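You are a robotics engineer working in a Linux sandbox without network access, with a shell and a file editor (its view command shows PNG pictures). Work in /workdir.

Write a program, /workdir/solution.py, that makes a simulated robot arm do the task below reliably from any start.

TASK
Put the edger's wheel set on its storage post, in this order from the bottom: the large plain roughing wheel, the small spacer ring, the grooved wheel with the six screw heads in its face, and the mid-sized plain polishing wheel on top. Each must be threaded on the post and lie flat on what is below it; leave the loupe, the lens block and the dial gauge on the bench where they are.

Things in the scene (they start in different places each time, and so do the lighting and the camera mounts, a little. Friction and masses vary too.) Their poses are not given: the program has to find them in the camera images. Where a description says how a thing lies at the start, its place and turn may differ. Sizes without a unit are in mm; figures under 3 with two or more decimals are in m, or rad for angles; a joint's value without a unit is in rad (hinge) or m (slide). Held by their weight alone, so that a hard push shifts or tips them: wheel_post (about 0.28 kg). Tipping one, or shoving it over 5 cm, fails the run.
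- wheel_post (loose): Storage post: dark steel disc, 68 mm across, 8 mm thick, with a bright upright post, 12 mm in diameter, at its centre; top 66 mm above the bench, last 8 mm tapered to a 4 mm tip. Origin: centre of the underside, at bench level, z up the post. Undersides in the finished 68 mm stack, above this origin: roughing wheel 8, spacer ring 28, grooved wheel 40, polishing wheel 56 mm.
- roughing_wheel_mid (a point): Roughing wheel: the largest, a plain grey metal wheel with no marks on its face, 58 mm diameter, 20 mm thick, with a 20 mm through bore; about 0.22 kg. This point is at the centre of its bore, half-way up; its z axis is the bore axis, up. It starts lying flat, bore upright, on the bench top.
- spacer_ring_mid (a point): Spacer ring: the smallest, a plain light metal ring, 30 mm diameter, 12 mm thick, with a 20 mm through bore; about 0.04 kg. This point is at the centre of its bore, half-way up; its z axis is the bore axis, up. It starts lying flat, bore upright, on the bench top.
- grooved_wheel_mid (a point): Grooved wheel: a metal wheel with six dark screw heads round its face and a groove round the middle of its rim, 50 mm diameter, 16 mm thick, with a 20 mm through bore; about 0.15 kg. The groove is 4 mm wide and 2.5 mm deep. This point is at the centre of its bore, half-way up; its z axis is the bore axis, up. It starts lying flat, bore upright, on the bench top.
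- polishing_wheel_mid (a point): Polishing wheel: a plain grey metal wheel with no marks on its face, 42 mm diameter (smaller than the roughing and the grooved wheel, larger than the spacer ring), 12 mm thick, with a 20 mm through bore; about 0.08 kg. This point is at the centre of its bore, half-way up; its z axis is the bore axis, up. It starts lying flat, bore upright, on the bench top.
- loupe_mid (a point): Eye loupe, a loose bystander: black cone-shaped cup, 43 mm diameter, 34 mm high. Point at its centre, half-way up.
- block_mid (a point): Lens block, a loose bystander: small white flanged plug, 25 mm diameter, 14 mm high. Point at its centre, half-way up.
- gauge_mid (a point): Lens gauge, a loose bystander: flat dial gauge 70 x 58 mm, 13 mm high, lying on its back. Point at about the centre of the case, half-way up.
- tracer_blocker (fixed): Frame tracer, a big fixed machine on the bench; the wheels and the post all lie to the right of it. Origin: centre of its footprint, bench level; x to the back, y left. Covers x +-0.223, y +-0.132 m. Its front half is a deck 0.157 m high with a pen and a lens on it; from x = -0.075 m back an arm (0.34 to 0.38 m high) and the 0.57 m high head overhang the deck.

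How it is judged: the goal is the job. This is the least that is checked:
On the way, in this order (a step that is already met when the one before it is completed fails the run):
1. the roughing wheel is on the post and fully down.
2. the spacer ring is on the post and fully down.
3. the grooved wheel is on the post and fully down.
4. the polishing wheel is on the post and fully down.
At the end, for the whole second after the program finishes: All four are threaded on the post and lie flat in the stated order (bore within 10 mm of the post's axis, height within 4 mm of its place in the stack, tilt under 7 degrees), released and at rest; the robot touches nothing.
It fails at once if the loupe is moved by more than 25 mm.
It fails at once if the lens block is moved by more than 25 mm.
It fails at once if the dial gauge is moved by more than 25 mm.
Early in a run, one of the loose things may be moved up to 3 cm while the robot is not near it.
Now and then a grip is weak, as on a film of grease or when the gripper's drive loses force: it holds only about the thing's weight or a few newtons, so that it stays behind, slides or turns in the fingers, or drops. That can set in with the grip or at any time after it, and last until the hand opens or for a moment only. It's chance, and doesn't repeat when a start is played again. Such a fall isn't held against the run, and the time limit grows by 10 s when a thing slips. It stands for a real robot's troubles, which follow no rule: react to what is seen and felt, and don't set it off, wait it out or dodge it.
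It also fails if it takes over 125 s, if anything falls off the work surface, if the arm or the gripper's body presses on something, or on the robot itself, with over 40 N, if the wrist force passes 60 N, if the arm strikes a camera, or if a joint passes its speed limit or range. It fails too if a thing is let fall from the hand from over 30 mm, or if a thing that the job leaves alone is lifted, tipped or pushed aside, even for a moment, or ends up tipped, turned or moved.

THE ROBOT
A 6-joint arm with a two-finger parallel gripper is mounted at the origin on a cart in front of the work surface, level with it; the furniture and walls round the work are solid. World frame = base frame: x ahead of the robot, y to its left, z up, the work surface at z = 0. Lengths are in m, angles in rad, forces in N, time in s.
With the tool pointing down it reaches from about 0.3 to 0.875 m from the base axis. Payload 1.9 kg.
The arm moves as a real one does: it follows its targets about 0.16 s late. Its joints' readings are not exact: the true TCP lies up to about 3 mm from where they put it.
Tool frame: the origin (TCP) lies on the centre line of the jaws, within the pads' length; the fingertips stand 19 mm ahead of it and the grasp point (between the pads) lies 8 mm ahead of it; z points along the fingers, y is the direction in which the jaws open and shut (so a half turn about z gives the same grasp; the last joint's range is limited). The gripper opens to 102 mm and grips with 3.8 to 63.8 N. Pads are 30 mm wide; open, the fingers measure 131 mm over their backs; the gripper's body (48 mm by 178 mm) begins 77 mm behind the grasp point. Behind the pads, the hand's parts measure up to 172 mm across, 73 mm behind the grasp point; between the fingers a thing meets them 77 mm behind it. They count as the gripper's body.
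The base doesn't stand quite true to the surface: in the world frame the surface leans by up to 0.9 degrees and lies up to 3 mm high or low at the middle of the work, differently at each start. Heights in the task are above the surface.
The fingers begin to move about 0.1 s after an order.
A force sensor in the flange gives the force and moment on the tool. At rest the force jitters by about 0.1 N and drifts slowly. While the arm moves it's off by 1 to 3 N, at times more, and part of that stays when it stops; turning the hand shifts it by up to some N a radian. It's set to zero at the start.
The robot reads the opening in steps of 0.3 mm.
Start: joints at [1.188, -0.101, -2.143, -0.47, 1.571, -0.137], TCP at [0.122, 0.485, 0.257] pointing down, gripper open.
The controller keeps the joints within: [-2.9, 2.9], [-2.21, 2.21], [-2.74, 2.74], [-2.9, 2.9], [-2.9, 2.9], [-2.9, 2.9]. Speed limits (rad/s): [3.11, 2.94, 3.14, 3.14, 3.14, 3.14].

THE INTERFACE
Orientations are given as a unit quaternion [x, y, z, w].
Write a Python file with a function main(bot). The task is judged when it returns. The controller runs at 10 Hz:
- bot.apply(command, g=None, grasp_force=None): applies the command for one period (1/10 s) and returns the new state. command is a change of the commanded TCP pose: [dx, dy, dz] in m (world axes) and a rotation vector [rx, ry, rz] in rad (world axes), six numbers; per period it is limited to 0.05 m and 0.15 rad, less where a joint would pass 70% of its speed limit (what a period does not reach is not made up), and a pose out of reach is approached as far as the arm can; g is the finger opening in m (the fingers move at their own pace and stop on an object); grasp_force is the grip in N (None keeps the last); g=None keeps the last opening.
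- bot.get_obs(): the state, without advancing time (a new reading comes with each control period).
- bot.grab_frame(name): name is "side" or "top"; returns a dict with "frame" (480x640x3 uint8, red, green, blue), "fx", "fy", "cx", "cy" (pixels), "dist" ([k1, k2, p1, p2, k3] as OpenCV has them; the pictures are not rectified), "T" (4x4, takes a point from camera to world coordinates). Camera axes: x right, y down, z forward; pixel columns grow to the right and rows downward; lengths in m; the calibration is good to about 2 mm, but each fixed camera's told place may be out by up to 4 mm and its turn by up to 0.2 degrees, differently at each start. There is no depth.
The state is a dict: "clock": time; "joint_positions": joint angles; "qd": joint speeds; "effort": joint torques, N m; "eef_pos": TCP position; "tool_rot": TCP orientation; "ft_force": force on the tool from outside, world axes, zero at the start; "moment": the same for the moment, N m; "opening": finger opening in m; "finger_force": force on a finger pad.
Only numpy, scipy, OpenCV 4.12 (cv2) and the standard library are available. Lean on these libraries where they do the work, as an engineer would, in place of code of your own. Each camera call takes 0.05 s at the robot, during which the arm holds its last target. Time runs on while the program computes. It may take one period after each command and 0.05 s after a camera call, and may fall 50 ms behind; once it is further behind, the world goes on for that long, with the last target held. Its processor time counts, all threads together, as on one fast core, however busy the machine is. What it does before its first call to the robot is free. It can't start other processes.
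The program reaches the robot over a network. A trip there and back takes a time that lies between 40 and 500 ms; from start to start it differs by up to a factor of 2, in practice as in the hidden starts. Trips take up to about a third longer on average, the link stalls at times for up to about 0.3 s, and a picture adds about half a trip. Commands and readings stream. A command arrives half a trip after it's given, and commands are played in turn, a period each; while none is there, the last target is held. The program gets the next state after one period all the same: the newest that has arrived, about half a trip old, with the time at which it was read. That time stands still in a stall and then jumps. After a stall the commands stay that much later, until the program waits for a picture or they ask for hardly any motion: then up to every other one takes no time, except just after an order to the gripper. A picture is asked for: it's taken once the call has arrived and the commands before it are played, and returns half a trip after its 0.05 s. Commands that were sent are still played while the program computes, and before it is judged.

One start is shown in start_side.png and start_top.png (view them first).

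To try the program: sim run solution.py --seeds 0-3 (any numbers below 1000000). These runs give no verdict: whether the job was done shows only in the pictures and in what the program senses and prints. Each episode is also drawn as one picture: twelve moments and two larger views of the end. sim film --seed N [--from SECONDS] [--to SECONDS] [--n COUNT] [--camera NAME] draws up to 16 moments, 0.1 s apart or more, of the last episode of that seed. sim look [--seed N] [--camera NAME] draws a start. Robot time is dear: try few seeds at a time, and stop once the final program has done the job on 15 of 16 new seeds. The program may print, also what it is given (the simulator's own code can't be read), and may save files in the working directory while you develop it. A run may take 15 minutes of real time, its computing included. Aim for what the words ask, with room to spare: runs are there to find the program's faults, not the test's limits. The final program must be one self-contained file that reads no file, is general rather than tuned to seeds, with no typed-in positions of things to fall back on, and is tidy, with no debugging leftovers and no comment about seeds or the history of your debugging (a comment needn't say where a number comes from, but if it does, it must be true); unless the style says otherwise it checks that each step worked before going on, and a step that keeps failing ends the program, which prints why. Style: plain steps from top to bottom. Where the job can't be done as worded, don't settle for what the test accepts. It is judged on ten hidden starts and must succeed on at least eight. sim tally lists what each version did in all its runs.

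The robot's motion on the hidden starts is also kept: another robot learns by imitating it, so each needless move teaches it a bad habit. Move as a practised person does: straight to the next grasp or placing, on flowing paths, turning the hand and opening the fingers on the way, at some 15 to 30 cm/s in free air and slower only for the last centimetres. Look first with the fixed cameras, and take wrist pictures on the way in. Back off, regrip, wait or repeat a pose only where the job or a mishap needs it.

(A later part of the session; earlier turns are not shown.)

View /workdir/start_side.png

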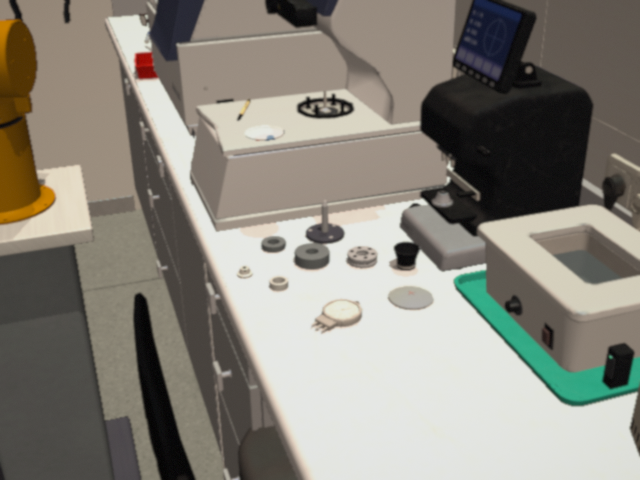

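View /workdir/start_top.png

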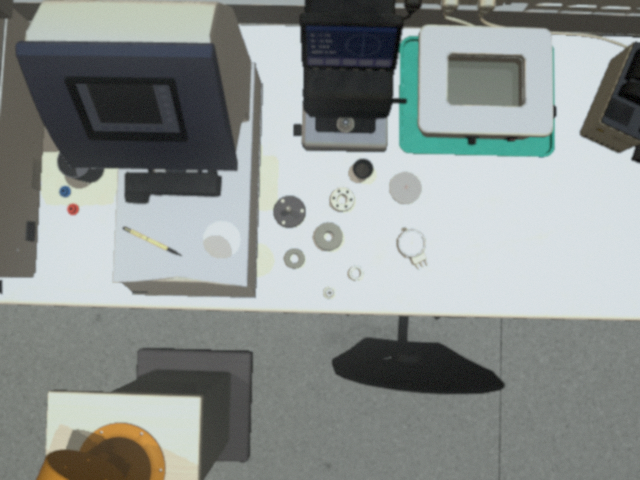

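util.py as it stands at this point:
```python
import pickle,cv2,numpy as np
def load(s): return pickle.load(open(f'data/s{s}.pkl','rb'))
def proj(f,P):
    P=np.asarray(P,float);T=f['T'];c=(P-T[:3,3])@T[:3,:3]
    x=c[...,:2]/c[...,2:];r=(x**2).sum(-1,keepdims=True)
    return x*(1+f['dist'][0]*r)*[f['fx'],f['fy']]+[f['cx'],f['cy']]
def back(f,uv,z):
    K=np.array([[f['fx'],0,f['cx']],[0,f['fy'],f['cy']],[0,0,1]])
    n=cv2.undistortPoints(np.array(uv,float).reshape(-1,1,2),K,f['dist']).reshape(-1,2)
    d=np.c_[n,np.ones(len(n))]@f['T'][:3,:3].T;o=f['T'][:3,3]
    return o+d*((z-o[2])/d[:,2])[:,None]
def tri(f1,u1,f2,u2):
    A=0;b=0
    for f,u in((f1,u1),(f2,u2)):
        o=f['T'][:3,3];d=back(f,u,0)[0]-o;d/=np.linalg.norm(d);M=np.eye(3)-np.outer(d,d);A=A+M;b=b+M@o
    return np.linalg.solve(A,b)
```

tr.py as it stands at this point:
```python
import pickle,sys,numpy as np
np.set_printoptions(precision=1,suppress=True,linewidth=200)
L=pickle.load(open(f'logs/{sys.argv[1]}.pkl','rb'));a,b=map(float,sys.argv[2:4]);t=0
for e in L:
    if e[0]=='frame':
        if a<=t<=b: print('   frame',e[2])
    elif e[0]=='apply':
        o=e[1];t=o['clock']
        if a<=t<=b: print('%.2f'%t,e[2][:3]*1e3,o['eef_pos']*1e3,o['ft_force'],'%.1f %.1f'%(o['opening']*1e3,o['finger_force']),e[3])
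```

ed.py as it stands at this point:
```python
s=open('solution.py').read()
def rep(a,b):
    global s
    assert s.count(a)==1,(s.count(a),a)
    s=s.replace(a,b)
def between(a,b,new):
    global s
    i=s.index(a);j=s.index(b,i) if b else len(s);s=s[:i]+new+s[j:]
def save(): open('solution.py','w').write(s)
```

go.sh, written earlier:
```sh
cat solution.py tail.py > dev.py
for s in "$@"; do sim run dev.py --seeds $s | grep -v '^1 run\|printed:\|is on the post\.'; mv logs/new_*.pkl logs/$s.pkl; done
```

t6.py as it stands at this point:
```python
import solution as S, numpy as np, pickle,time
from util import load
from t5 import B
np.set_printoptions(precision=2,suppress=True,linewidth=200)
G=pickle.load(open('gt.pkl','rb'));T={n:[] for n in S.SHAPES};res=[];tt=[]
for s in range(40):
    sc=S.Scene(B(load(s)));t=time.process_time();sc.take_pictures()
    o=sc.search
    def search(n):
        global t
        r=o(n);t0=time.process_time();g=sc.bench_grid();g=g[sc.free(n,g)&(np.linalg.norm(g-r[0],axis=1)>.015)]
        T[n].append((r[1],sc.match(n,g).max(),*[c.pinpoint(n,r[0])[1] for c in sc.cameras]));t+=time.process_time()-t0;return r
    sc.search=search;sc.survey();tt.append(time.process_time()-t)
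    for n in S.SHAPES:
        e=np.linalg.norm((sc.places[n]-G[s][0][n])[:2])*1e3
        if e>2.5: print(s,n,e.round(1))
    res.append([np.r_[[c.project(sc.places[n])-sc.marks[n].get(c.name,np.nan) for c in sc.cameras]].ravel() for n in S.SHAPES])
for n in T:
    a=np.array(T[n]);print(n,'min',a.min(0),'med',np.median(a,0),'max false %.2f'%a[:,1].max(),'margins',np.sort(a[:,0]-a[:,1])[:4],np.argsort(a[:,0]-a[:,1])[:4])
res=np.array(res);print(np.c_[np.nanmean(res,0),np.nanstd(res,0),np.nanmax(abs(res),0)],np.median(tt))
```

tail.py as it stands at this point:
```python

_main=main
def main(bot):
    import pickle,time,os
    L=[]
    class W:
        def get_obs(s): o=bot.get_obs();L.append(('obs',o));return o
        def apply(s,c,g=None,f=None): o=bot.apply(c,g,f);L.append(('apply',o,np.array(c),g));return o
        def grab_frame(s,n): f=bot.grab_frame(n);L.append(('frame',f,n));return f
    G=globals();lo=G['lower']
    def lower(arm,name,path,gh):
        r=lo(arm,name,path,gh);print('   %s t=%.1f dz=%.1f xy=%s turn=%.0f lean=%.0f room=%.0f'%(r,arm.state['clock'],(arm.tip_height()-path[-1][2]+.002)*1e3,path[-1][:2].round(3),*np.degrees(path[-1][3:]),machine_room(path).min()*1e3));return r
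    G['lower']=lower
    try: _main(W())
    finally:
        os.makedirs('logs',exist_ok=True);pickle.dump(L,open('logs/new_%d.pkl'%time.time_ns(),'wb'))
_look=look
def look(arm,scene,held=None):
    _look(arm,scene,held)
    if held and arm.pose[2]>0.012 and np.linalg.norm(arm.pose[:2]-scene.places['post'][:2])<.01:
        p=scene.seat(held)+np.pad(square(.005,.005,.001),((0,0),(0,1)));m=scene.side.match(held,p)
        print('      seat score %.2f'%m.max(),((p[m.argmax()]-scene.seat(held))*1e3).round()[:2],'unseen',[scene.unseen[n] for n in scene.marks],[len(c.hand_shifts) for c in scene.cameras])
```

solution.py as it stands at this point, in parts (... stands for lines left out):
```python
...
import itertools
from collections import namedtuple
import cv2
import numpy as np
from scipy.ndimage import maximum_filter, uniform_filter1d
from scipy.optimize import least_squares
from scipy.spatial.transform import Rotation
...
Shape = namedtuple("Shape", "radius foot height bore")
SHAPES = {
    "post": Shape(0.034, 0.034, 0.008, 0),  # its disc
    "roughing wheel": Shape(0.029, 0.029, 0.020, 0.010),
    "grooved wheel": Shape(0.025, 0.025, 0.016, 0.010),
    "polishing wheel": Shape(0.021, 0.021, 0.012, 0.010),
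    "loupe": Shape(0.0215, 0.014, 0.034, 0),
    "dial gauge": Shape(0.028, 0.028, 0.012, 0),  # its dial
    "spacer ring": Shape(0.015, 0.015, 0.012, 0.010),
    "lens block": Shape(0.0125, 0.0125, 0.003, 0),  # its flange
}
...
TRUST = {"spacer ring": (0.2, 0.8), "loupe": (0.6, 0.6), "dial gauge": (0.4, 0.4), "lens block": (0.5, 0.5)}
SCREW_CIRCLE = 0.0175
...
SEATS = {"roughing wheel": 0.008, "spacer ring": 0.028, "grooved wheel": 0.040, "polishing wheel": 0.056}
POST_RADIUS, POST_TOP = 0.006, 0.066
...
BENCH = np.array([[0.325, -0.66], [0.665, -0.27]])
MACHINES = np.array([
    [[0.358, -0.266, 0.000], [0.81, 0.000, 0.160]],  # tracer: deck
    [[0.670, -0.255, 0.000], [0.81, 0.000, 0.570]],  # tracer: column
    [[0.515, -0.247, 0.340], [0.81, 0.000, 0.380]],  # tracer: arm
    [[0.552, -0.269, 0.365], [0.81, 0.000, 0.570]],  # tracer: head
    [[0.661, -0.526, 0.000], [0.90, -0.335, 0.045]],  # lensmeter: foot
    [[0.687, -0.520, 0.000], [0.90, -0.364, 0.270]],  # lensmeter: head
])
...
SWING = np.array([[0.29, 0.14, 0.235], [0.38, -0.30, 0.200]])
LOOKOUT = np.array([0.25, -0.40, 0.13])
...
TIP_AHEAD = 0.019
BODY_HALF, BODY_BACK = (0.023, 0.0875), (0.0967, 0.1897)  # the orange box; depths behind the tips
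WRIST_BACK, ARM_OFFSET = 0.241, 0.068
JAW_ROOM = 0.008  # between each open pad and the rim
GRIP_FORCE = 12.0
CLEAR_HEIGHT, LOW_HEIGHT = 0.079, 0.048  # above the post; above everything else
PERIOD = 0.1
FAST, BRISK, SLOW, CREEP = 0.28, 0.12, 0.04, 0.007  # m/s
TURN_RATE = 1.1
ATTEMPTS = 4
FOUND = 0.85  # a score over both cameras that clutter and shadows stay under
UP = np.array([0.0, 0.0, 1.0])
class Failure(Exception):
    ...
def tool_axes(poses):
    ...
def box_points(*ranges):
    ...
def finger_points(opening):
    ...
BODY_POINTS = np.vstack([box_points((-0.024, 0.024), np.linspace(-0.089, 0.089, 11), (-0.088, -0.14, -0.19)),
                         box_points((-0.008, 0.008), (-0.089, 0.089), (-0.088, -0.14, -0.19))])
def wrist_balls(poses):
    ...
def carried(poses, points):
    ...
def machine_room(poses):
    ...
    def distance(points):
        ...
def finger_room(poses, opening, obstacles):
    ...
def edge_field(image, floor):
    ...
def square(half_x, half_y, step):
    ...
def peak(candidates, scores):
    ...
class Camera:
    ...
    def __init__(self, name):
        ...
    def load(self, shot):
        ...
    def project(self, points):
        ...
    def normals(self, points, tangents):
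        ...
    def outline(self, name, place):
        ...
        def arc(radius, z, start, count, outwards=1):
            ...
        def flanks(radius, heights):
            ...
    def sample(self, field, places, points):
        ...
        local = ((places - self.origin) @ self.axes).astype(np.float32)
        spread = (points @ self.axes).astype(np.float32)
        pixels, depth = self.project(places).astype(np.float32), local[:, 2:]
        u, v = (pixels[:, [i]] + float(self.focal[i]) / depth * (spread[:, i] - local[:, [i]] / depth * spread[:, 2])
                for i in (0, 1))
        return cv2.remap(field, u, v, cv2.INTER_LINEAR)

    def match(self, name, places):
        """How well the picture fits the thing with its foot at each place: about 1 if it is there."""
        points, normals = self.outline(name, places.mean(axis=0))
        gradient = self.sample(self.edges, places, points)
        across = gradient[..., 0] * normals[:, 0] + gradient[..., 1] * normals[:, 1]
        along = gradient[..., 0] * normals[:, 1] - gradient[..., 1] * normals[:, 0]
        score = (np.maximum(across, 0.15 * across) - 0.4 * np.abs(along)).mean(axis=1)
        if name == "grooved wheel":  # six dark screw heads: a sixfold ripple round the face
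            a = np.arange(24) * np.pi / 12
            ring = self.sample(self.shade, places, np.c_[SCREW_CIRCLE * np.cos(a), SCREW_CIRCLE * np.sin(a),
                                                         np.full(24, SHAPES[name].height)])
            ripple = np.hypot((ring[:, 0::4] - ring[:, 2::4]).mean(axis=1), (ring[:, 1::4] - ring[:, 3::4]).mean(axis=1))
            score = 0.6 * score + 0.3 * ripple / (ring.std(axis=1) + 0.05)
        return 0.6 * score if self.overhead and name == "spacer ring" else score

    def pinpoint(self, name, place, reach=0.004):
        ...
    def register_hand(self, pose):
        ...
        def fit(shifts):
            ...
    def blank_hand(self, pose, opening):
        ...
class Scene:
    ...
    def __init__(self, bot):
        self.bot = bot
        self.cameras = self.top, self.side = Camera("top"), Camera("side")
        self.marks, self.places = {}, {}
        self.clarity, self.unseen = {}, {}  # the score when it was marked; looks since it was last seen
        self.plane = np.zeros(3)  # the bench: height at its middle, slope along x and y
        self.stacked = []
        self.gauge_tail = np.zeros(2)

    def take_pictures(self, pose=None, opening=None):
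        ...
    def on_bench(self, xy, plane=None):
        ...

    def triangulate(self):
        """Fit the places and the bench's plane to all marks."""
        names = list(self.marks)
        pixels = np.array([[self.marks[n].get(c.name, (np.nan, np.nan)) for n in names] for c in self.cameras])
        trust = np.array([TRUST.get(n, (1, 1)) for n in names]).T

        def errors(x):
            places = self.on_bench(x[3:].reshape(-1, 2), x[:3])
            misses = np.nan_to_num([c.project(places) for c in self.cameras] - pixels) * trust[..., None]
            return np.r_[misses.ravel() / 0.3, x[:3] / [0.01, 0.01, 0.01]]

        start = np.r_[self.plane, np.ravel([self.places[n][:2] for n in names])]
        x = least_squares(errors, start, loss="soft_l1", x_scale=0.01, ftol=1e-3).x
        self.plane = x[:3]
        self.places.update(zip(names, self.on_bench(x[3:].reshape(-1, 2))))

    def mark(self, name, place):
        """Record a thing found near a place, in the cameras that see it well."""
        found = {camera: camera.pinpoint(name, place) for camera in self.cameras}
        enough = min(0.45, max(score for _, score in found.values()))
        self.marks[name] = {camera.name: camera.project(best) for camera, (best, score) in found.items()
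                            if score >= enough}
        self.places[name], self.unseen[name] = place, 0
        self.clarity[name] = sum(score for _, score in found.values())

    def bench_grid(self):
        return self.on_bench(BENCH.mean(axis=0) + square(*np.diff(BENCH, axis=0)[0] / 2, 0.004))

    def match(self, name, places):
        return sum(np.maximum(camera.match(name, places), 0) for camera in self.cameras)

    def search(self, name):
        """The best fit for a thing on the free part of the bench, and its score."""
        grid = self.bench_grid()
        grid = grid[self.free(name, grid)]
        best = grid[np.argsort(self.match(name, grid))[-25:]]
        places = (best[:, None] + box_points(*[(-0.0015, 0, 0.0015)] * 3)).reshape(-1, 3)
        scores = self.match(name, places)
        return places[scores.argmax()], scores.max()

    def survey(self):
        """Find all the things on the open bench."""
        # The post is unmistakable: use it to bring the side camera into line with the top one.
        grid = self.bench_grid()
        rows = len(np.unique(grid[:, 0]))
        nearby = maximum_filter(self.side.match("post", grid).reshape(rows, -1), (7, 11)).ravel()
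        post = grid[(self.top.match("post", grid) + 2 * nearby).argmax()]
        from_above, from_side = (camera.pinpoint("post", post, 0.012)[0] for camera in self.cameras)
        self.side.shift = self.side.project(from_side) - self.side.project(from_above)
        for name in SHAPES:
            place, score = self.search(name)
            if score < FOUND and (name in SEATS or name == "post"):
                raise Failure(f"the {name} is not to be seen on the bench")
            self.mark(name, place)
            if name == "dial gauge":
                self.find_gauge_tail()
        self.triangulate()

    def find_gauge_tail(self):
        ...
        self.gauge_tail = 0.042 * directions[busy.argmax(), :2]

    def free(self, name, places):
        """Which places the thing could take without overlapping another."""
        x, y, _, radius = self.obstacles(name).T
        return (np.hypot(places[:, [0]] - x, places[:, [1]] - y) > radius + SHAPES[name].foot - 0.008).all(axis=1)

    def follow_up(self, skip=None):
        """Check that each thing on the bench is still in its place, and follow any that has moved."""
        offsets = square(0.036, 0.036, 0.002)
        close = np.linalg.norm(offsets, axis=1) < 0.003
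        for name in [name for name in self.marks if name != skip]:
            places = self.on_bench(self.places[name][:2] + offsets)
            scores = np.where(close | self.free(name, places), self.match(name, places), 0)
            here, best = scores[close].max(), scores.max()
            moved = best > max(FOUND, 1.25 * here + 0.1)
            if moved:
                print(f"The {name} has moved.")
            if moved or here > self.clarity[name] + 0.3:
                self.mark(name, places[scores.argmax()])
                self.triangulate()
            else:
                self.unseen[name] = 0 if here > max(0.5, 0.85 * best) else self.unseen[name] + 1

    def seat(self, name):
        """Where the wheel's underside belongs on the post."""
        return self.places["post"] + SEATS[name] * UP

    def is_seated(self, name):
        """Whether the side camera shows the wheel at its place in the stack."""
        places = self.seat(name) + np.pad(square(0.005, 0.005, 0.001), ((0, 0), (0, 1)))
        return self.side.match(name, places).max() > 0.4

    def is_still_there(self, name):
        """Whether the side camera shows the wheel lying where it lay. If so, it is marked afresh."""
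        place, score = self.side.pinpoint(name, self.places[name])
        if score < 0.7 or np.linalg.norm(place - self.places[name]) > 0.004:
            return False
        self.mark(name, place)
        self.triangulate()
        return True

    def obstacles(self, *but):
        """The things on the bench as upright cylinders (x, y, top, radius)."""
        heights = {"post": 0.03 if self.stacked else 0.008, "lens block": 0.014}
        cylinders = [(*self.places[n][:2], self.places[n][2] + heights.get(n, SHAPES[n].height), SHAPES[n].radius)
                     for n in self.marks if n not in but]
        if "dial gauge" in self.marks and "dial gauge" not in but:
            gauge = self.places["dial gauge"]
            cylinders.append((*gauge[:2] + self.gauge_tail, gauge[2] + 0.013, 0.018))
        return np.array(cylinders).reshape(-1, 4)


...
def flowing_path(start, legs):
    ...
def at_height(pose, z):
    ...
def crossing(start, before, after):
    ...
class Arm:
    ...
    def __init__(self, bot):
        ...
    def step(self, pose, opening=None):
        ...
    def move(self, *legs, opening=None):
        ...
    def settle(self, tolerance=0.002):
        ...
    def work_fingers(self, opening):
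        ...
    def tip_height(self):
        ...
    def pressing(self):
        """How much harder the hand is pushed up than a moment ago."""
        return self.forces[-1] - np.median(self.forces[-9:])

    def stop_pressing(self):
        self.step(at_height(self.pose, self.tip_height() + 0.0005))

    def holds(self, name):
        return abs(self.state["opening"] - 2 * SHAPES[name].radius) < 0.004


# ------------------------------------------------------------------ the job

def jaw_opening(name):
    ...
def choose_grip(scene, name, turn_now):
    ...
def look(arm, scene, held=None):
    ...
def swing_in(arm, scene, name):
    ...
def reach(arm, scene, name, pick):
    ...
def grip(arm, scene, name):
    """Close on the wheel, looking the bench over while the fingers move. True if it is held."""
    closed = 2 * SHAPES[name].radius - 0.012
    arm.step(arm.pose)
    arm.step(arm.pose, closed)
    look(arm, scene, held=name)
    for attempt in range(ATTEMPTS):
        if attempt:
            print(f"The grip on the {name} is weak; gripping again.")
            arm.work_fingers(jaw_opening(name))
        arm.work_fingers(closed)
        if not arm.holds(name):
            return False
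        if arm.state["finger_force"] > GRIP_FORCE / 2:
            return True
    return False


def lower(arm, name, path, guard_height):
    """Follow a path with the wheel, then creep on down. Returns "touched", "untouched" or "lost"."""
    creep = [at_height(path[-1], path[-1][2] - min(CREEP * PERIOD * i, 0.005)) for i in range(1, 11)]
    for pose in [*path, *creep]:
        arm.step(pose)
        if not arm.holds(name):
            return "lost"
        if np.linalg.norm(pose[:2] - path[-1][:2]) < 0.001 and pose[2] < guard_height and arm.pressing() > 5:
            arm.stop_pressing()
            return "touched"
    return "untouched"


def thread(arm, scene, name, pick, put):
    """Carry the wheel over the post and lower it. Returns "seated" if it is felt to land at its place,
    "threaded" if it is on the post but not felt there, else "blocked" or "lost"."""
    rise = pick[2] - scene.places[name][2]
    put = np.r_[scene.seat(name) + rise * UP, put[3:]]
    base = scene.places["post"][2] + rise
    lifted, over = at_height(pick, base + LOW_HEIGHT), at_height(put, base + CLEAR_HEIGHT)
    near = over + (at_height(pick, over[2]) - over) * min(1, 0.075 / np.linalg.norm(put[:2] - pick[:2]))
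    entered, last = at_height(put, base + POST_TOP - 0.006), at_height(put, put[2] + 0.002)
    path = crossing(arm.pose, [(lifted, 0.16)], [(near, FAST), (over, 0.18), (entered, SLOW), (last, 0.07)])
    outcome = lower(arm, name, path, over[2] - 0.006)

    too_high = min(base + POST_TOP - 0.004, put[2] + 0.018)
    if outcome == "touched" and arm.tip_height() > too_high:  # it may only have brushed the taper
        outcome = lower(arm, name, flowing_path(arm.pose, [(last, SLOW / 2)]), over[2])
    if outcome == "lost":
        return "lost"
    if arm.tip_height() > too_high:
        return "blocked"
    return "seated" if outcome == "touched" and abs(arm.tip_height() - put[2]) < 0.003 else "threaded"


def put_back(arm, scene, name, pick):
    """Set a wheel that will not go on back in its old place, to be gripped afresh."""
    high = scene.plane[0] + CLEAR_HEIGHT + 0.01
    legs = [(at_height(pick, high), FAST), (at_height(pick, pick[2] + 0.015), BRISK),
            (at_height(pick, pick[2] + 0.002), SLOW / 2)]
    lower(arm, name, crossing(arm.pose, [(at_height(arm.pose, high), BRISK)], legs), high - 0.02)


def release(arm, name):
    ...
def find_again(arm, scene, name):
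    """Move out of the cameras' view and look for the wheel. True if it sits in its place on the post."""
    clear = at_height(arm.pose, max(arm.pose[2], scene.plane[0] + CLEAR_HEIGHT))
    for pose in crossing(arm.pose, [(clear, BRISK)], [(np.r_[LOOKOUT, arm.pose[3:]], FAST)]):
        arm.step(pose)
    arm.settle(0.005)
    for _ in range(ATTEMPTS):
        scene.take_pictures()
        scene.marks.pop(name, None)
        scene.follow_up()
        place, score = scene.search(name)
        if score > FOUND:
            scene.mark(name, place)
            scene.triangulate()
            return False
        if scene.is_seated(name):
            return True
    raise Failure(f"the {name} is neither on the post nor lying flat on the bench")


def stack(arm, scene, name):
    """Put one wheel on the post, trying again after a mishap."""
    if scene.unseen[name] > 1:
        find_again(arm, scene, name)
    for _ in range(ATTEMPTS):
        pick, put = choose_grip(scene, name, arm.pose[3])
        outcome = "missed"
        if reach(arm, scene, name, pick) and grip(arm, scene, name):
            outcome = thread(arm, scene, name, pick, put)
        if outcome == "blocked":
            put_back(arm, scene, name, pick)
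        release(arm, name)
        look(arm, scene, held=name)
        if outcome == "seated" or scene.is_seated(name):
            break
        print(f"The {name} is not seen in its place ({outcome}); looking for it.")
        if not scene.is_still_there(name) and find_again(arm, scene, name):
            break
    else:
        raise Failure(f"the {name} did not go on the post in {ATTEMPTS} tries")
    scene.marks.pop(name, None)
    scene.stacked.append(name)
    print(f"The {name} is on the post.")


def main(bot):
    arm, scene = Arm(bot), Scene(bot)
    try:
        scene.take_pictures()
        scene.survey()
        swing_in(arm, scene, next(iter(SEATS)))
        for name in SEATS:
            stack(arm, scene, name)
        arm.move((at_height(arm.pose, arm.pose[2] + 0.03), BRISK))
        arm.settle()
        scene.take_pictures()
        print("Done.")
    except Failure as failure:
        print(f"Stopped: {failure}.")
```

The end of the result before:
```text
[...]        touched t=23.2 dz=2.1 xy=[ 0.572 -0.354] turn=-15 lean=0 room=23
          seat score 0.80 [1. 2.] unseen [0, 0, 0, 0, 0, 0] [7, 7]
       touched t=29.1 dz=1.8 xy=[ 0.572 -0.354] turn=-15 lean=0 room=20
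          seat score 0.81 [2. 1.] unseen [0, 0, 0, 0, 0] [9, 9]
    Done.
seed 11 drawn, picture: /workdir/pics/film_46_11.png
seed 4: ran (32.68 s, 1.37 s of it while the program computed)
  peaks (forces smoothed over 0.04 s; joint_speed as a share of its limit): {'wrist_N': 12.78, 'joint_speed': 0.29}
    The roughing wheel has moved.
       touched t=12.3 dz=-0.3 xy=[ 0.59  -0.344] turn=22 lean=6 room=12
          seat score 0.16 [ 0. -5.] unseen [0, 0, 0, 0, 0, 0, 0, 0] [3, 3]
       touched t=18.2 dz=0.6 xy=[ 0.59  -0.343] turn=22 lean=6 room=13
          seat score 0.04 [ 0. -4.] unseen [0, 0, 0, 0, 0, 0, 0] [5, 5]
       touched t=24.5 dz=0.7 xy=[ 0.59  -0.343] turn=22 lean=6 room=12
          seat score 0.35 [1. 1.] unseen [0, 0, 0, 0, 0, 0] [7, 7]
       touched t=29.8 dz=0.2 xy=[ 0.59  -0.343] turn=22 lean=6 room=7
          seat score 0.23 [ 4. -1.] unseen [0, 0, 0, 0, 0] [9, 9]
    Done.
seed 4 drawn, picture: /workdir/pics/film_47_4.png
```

```bash
cd /workdir; cat > ends.py <<'E'
import pickle,sys,numpy as np,cv2
from util import proj
rows=[]
for s in sys.argv[1:]:
    L=pickle.load(open(f'logs/{s}.pkl','rb'));row=[];o=None
    fr=[]
    for e in L:
        if e[0]=='frame':
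            if e[2]=='side': fr.append((e[1],o))
        else:o=e[1]
    P=fr[-1][1]['eef_pos'].copy();P[2]=.04
    near=[f for f,o in fr if np.linalg.norm(o['eef_pos'][:2]-P[:2])<.015][-5:]
    for f in near:
        c=np.clip(proj(f,P).astype(int)-45,0,380);row.append(cv2.resize(f['frame'][c[1]:c[1]+90,c[0]:c[0]+90,::-1],None,fx=4,fy=4,interpolation=2))
    row+=[row[0]*0]*(5-len(row));rows.append(np.hstack(row))
cv2.imwrite('o.png',np.vstack(rows))
E
python3 ends.py 2 11 4; python3 tr.py 4 0 7 | head -12
```

View /workdir/o.png

View /workdir/pics/film_45_2.png

```text
   frame top
   frame side
1.65 [ 1.7 -3.6 -0. ] [121.5 484.5 256.9] [-0.1 -0.1  0.1] 101.8 0.0 0.07400000000000001
1.74 [ 4.7 -9.6 -0.1] [121.5 484.3 257.1] [ 0.1  0.3 -0.3] 98.7 0.0 0.07400000000000001
1.85 [  7.6 -15.6  -0.1] [123.1 480.3 256.7] [ 0.3  1.6 -0.3] 78.1 0.0 0.07400000000000001
1.95 [ 10.5 -21.6  -0.2] [127.8 471.5 256.8] [-0.5  1.7  0.9] 74.4 0.0 0.07400000000000001
2.05 [ 12.3 -25.2  -0.2] [135.4 456.7 257. ] [-0.3  2.1  0.5] 74.1 0.0 0.07400000000000001
2.15 [ 12.3 -25.2  -0.2] [145.5 436.4 257.2] [-0.7  3.3  0.3] 74.1 0.0 0.07400000000000001
2.25 [ 12.3 -25.2  -0.2] [156.9 413.7 257.7] [-0.4  1.4 -0.1] 74.1 0.0 0.07400000000000001
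2.35 [ 12.3 -25.2  -0.2] [168.8 389.7 257.7] [ 1.3  1.9 -0.7] 74.1 0.0 0.07400000000000001
2.45 [ 12.3 -25.2  -0.2] [181.  364.9 257.6] [0.2 1.5 0.9] 74.1 0.0 0.07400000000000001
2.55 [ 12.3 -25.2  -0.2] [193.4 339.8 257.5] [-0.6  1.4 -0.1] 74.1 0.0 0.07400000000000001
```

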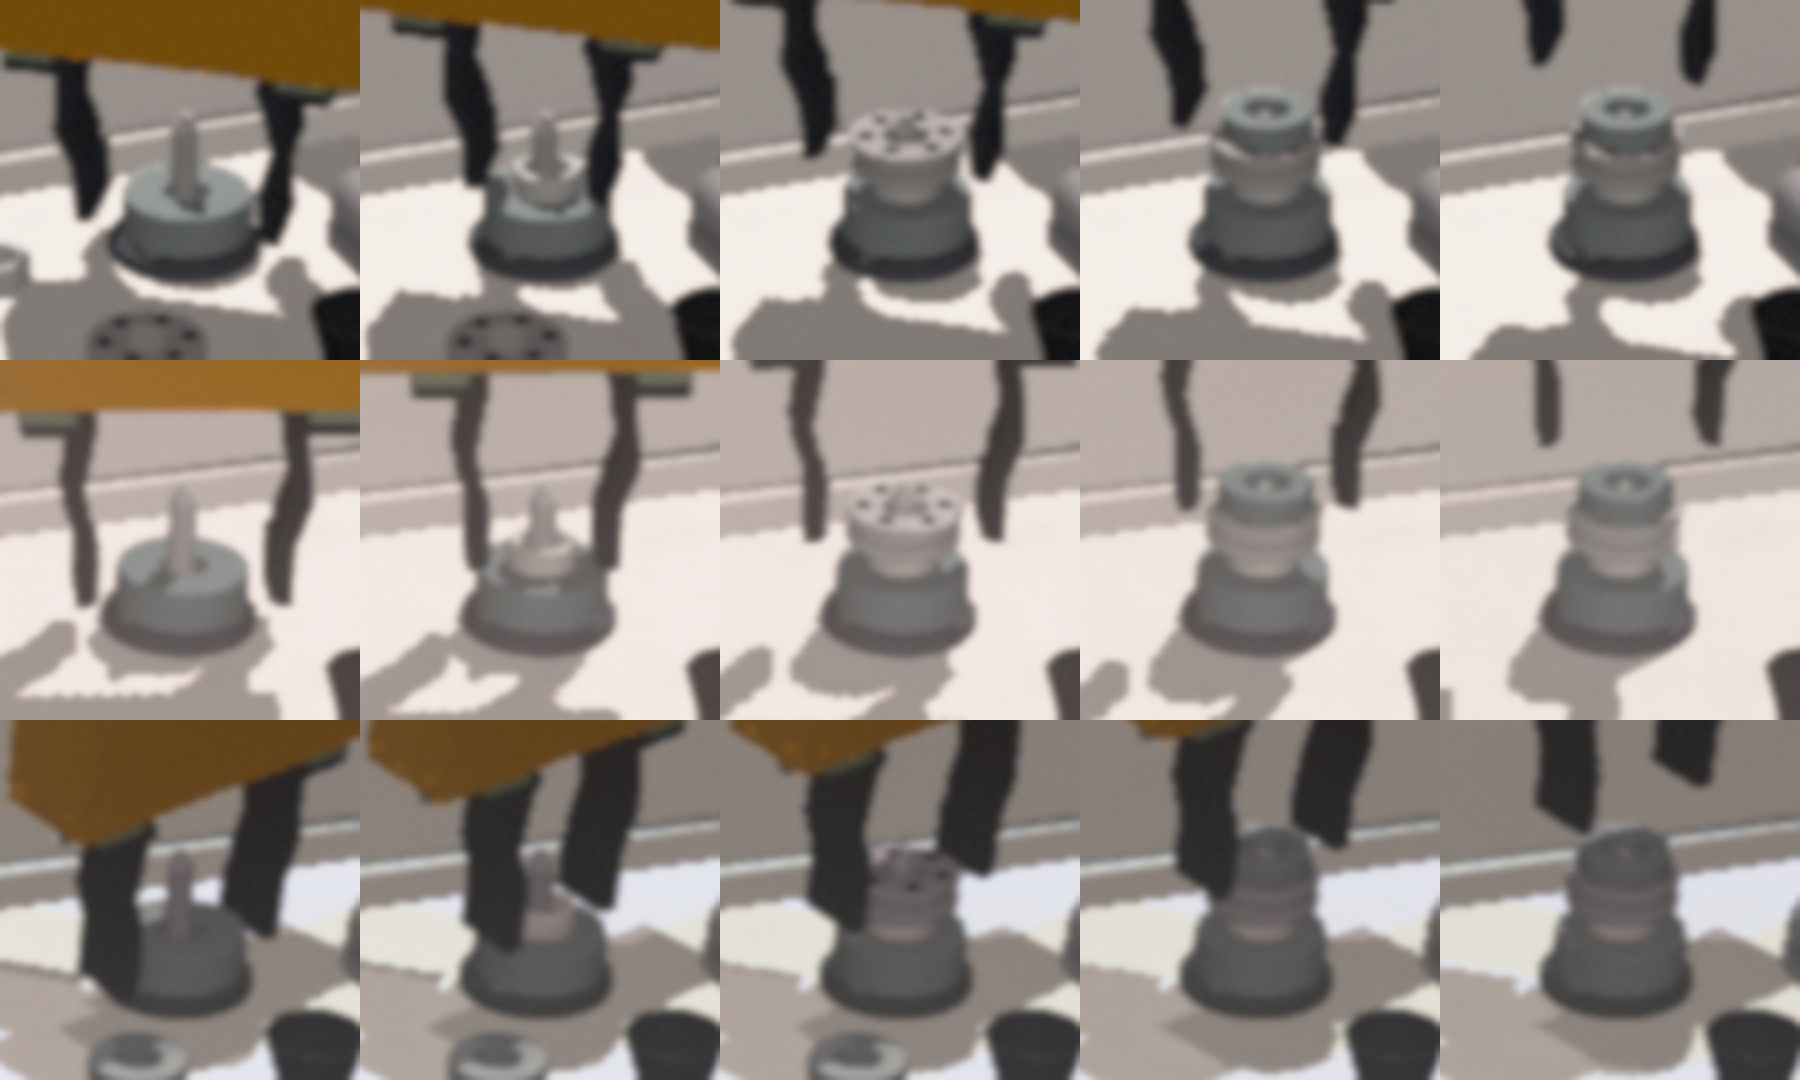

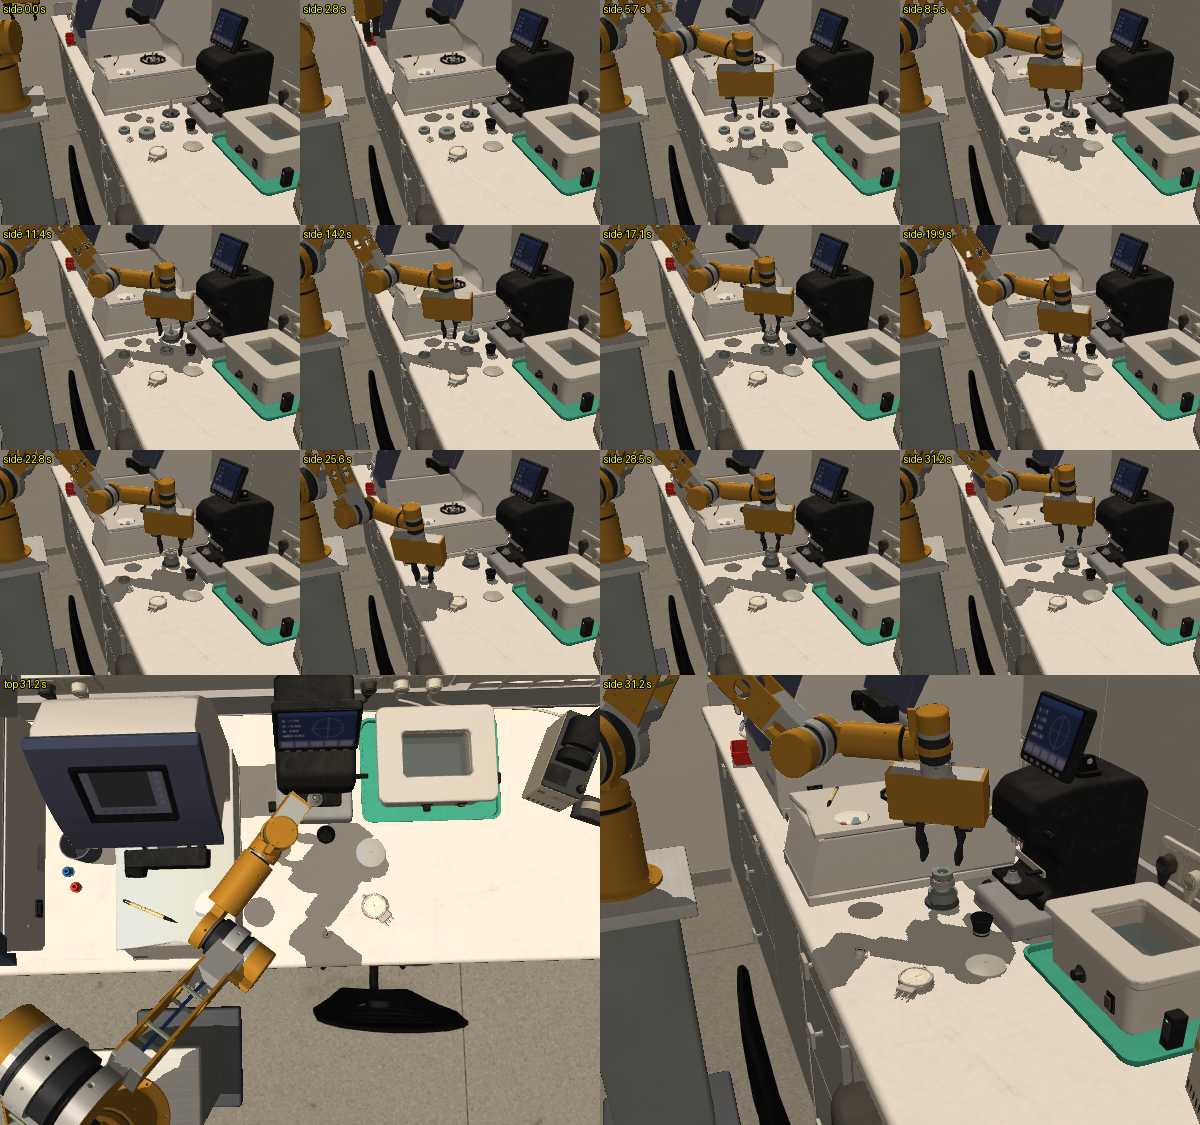

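```bash
cd /workdir; python3 - <<'E'
from ed import *
rep('''    def match(self, name, places):
        """How well the picture fits the thing with its foot at each place: about 1 if it is there."""''','''    def match(self, name, places, on_bench=True):
        """How well the picture fits the thing with its foot at each place: about 1 if it is there.
        Off the bench there is no telling which side of an edge is the brighter."""''')
rep("        score = (np.maximum(across, 0.15 * across) - 0.4 * np.abs(along)).mean(axis=1)\n","        across = np.maximum(across, 0.15 * across) if on_bench else np.abs(across) - 0.6 * np.abs(along)\n        score = (across - 0.4 * np.abs(along)).mean(axis=1)\n")
rep('''return 0.6 * score if self.overhead and name == "spacer ring" else score''','''return 0.6 * score if self.overhead and on_bench and name == "spacer ring" else score''')
rep('''    def match(self, name, places):
        return sum(np.maximum(camera.match(name, places), 0)''','''    def match(self, name, places, on_bench=True):
        return sum(np.maximum(camera.match(name, places, on_bench), 0)''')
save()
E
cat > seat.py <<'E'
import solution as S,pickle,sys,numpy as np
from scipy.spatial.transform import Rotation as R
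np.set_printoptions(precision=2,suppress=True,linewidth=200)
def looks(s):
    L=pickle.load(open(f'logs/{s}.pkl','rb'));out=[]
    for i,e in enumerate(L):
        if e[0]!='frame': o=e[1];g=e[3] if e[0]=='apply' and e[3] else locals().get('g')
        elif e[2]=='side':
            M=R.from_quat(o['tool_rot']);a=M.as_euler('ZYX');out.append(((L[i-1][1],e[1]),np.r_[o['eef_pos']+.019*M.as_matrix()[:,2],a[0]+np.pi/2,a[1]],o,g))
    return out
class B:
    def grab_frame(s,n): return s.p[n=='side']
if __name__=='__main__':
  for s in sys.argv[1:]:
    b=B();sc=S.Scene(b);N=list(S.SEATS)
    for k,(p,pose,o,g) in enumerate(looks(s)):
        b.p=p
        if k==0: sc.take_pictures();sc.survey();continue
        sc.take_pictures(pose,.06)
        if k==1: sc.follow_up()
        i=[j for j,n in enumerate(N) if abs(2*S.SHAPES[n].radius-.012-g)<1e-4]
        if not i: continue
        i=i[0];r=[]
        for n in (N[i-1] if i else None,N[i]):
            if n:
                P=sc.seat(n)+S.box_points(*[np.linspace(-.004,.004,9)]*2,(-.001,0,.001));m=[c.match(n,P,False) for c in sc.cameras];j=(m[0]+m[1]).argmax();r.append('%s %.2f %.2f'%(n[:4],m[0][j],m[1][j]))
            else: r.append(' '*14)
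        print(s,'yes:',r[0],'  no:',r[1])
E
python3 seat.py 0 2 4 11 | grep yes
```

```text
0 yes:                  no: roug 0.74 0.05
0 yes: roug 1.02 0.77   no: spac 0.36 0.10
0 yes:                  no: roug 1.06 0.76
0 yes:                  no: roug 0.98 0.75
0 yes: roug 0.98 0.74   no: spac 0.32 0.09
0 yes:                  no: roug 0.00 0.52
0 yes: spac 0.87 0.74   no: groo 0.40 0.21
0 yes: groo 1.03 0.64   no: poli 0.38 0.23
2 yes:                  no: roug 0.77 0.03
2 yes: roug 0.85 0.72   no: spac 0.26 -0.01
2 yes:                  no: roug 0.00 0.45
2 yes: spac 0.66 0.00   no: groo 0.53 0.07
2 yes: groo 1.02 0.92   no: poli 0.59 0.25
4 yes:                  no: roug 0.88 -0.03
4 yes: roug 0.44 0.78   no: spac 0.37 -0.03
4 yes:                  no: roug 0.00 0.38
4 yes: spac 0.39 0.50   no: groo 0.49 0.28
4 yes: groo 0.90 0.06   no: poli 0.59 0.00
11 yes:                  no: roug 0.83 -0.09
11 yes: roug 0.98 0.00   no: spac 0.28 0.00
11 yes:                  no: roug 0.39 0.32
11 yes: spac 1.00 0.33   no: groo 0.61 0.15
11 yes: groo 1.04 0.78   no: poli 0.42 0.30
```

```bash
cd /workdir; python3 - <<'E'
from ed import *
rep("        self.clarity, self.unseen","        self.perch = {}  # how far above the bench a dropped wheel has come to lie\n        self.clarity, self.unseen")
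rep('''
        def errors(x):
            places = self.on_bench(x[3:].reshape(-1, 2), x[:3])
''','''        perches = np.outer([self.perch[n] for n in names], UP)

        def errors(x):
            places = self.on_bench(x[3:].reshape(-1, 2), x[:3]) + perches
''')
rep("self.on_bench(x[3:].reshape(-1, 2))))","self.on_bench(x[3:].reshape(-1, 2)) + perches))")
rep("    def mark(self, name, place):","    def mark(self, name, place, perch=0.0):")
rep("self.places[name], self.unseen[name] = place, 0","self.places[name], self.perch[name], self.unseen[name] = place, perch, 0")
between("    def search(","    def survey",'''    def search(self, name, perch=0.0):
        """The score and place of the best fit for a thing on the bench, or perched on other things."""
        grid = self.bench_grid() + perch * UP
        grid = grid[self.free(name, grid) if perch == 0 else self.supported(name, grid)]
        if len(grid) == 0:
            return 0.0, None
        best = grid[np.argsort(self.match(name, grid))[-25:]]
        places = (best[:, None] + box_points(*[(-0.0015, 0, 0.0015)] * 3)).reshape(-1, 3)
        scores = self.match(name, places)
        return scores.max(), places[scores.argmax()]

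''')
rep("            place, score = self.search(name)\n            if score < FOUND","            score, place = self.search(name)\n            if score < FOUND")
rep('''    def follow_up(''','''    def supported(self, name, places):
        """At which places above the bench the thing would lean or lie on another."""
        x, y, top, radius = self.obstacles(name).T
        distance = np.hypot(places[:, [0]] - x, places[:, [1]] - y)
        resting = (distance < radius + SHAPES[name].foot) & (places[:, [2]] < top + 0.003)
        inside = (distance < radius) & (places[:, [2]] < top - 0.006)
        return resting.any(axis=1) & ~inside.any(axis=1)

    def follow_up(''')
between("    def is_seated","    def is_still_there",'''    def seated_score(self, name):
        """How well the pictures fit the wheel lying at its place in the stack."""
        places = self.seat(name) + box_points(*[np.linspace(-0.005, 0.005, 11)] * 2, (-0.001, 0, 0.001))
        return self.match(name, places, on_bench=False).max()

''')
rep("        self.mark(name, place)\n        self.triangulate()\n        return True","        self.mark(name, place, self.perch[name])\n        self.triangulate()\n        return True")
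rep('''"post": 0.03 if self.stacked else 0.008''','''"post": 0.028 if self.stacked else 0.008''')
between("    for _ in range(ATTEMPTS):\n        scene.take_pictures()","def stack(",'''    scene.marks.pop(name)
    for _ in range(ATTEMPTS):
        scene.take_pictures()
        scene.follow_up()
        (score, place), perch = scene.search(name), 0.0
        if scene.seated_score(name) > max(score, FOUND) + 0.15:
            return True
        if score < 2 * FOUND:
            for height in (0.004, 0.008, 0.012, 0.016, 0.020):
                perched = scene.search(name, height)
                if perched[0] > score + (0.15 if perch == 0 else 0):
                    (score, place), perch = perched, height
        if score > FOUND:
            scene.mark(name, place, perch)
            scene.triangulate()
            return False
    raise Failure(f"the {name} is neither on the post nor lying where it can be picked up")


''')
rep('''    def holds(self, name):''','''    def has_lost(self, name):
        return self.state["opening"] < 2 * SHAPES[name].radius - 0.004 and self.state["finger_force"] < 0.5

    def holds(self, name):''')
rep('''        if not arm.holds(name):
            return "lost"
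        if np''','''        if arm.has_lost(name):  # keep the fingers from coming down on it
            arm.step(at_height(pose, max(pose[2], arm.tip_height())), jaw_opening(name))
            return "lost"
        if np''')
rep("min(CREEP * PERIOD * i, 0.005)) for i in range(1, 11)","min(CREEP * PERIOD * i, 0.006)) for i in range(1, 12)")
rep("at_height(put, put[2] + 0.002)","at_height(put, put[2] + 0.0025)")
between('    """Carry the wheel over','    rise = pick','''    """Carry the wheel over the post and lower it. Returns "threaded" once the post is through its
    bore and it is down, else "blocked" or "lost"."""
''')
between('    if outcome == "lost":','def put_back','''    if outcome == "lost":  # once the post is in the bore, it can only slide down to its place
        centred = np.linalg.norm(arm.pose[:2] - put[:2]) < 0.001
        return "threaded" if centred and arm.tip_height() < base + POST_TOP - 0.008 else "lost"
    if outcome == "untouched":
        return "not felt to land"
    return "blocked" if arm.tip_height() > too_high else "threaded"


''')
rep('''bore and it is down, else "blocked" or "lost"."""''','''bore and it is down, else what went wrong."""''')
rep('''        if outcome == "seated" or scene.is_seated(name):
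            break
        print(f"The {name} is not seen in its place ({outcome}); looking for it.")
''','''        if outcome == "threaded":
            break
        print(f"The {name} was {outcome}; looking for it.")
''')
rep('''    if scene.unseen[name] > 1:
        find_again(arm, scene, name)
''','''    if scene.unseen[name] > 1:
        print(f"The {name} is hidden or gone; looking for it.")
        find_again(arm, scene, name)
''')
between("        arm.move((at_height(arm.pose, arm.pose[2] + 0.03)","    except Failure",'''        arm.move((at_height(arm.pose, arm.pose[2] + 0.025), BRISK))
        print("All four wheels are stacked.")
''')
save()
t=open('tail.py').read()
t=t[:t.index('_look=look')].replace("+.002)","+.0025)").replace("try: _main(W())","try: _main(W());W().grab_frame('top');W().grab_frame('side')")
open('tail.py','w').write(t)
E
python3 t6.py | tail -1; bash go.sh 20 23 25 5 7 29
```

```text
39 dial gauge 3.2
seed 20: ran (35.43 s, 0.92 s of it while the program computed)
  peaks (forces smoothed over 0.04 s; joint_speed as a share of its limit): {'wrist_N': 17.2, 'joint_speed': 0.29}
       touched t=11.7 dz=0.0 xy=[ 0.379 -0.327] turn=-15 lean=0 room=29
    The spacer ring has moved.
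       touched t=17.6 dz=0.7 xy=[ 0.379 -0.327] turn=-7 lean=0 room=34
       untouched t=24.2 dz=-1.8 xy=[ 0.379 -0.327] turn=-7 lean=0 room=35
    The grooved wheel was not felt to land; looking for it.
       touched t=32.4 dz=0.1 xy=[ 0.379 -0.327] turn=-7 lean=0 room=35
    All four wheels are stacked.
seed 20 drawn, picture: /workdir/pics/film_48_20.png
seed 23: ran (34.59 s, 0.26 s of it while the program computed)
  peaks (forces smoothed over 0.04 s; joint_speed as a share of its limit): {'wrist_N': 12.88, 'joint_speed': 0.34}
    The grooved wheel has moved.
       touched t=10.7 dz=-0.0 xy=[ 0.486 -0.33 ] turn=-15 lean=0 room=17
       touched t=17.1 dz=-0.4 xy=[ 0.485 -0.331] turn=-0 lean=0 room=13
       lost t=20.7 dz=-9.1 xy=[ 0.486 -0.331] turn=15 lean=0 room=19
    The grooved wheel was lost; looking for it.
       touched t=26.3 dz=-2.4 xy=[ 0.486 -0.331] turn=15 lean=0 room=19
       touched t=31.7 dz=1.2 xy=[ 0.486 -0.331] turn=-7 lean=0 room=29
    All four wheels are stacked.
seed 23 drawn, picture: /workdir/pics/film_49_23.png
seed 25: ran (31.29 s, 0.14 s of it while the program computed)
  peaks (forces smoothed over 0.04 s; joint_speed as a share of its limit): {'wrist_N': 17.6, 'joint_speed': 0.32}
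    The polishing wheel has moved.
       touched t=10.2 dz=1.1 xy=[ 0.416 -0.48 ] turn=-15 lean=0 room=56
       touched t=16.7 dz=0.7 xy=[ 0.416 -0.479] turn=-15 lean=0 room=51
       touched t=22.3 dz=0.7 xy=[ 0.416 -0.48 ] turn=-15 lean=0 room=63
       touched t=28.6 dz=0.6 xy=[ 0.416 -0.48 ] turn=-8 lean=0 room=17
    All four wheels are stacked.
seed 25 drawn, picture: /workdir/pics/film_50_25.png
seed 5: ran (30.45 s, 0.32 s of it while the program computed)
  peaks (forces smoothed over 0.04 s; joint_speed as a share of its limit): {'wrist_N': 11.38, 'joint_speed': 0.3}
    The spacer ring has moved.
       touched t=10.4 dz=2.7 xy=[ 0.553 -0.437] turn=-15 lean=0 room=34
       touched t=16.7 dz=-0.1 xy=[ 0.553 -0.437] turn=15 lean=0 room=28
       touched t=22.5 dz=0.3 xy=[ 0.553 -0.438] turn=-7 lean=0 room=43
       touched t=27.7 dz=0.2 xy=[ 0.552 -0.437] turn=-7 lean=0 room=43
    All four wheels are stacked.
seed 5 drawn, picture: /workdir/pics/film_51_5.png
seed 7: ran (32.98 s, 0.54 s of it while the program computed)
  peaks (forces smoothed over 0.04 s; joint_speed as a share of its limit): {'wrist_N': 14.4, 'joint_speed': 0.32}
    The polishing wheel has moved.
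       touched t=10.6 dz=0.5 xy=[ 0.376 -0.395] turn=-15 lean=0 room=31
       touched t=17.0 dz=0.2 xy=[ 0.375 -0.394] turn=-15 lean=0 room=60
       touched t=23.4 dz=-0.3 xy=[ 0.375 -0.394] turn=15 lean=0 room=51
       touched t=30.0 dz=-0.6 xy=[ 0.375 -0.395] turn=23 lean=0 room=6
    All four wheels are stacked.
seed 7 drawn, picture: /workdir/pics/film_52_7.png
seed 29: ran (31.08 s, 0.1 s of it while the program computed)
  peaks (forces smoothed over 0.04 s; joint_speed as a share of its limit): {'wrist_N': 12.3, 'joint_speed': 0.33}
    The post has moved.
       touched t=10.4 dz=-0.8 xy=[ 0.408 -0.328] turn=-15 lean=0 room=24
       touched t=16.3 dz=-0.1 xy=[ 0.408 -0.329] turn=15 lean=0 room=16
       touched t=22.8 dz=-1.8 xy=[ 0.407 -0.329] turn=-7 lean=0 room=32
       touched t=28.3 dz=-1.0 xy=[ 0.407 -0.329] turn=-7 lean=0 room=32
    All four wheels are stacked.
seed 29 drawn, picture: /workdir/pics/film_53_29.png
Traceback (most recent call last):
  File "/workdir/t6.py", line 19, in <module>
    a=np.array(T[n]);print(n,'min',a.min(0),'med',np.median(a,0),'max false %.2f'%a[:,1].max(),'margins',np.sort(a[:,0]-a[:,1])[:4],np.argsort(a[:,0]-a[:,1])[:4])
ValueError: setting an array element with a sequence. The requested array has an inhomogeneous shape after 2 dimensions. The detected shape was (40, 4) + inhomogeneous part.
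```

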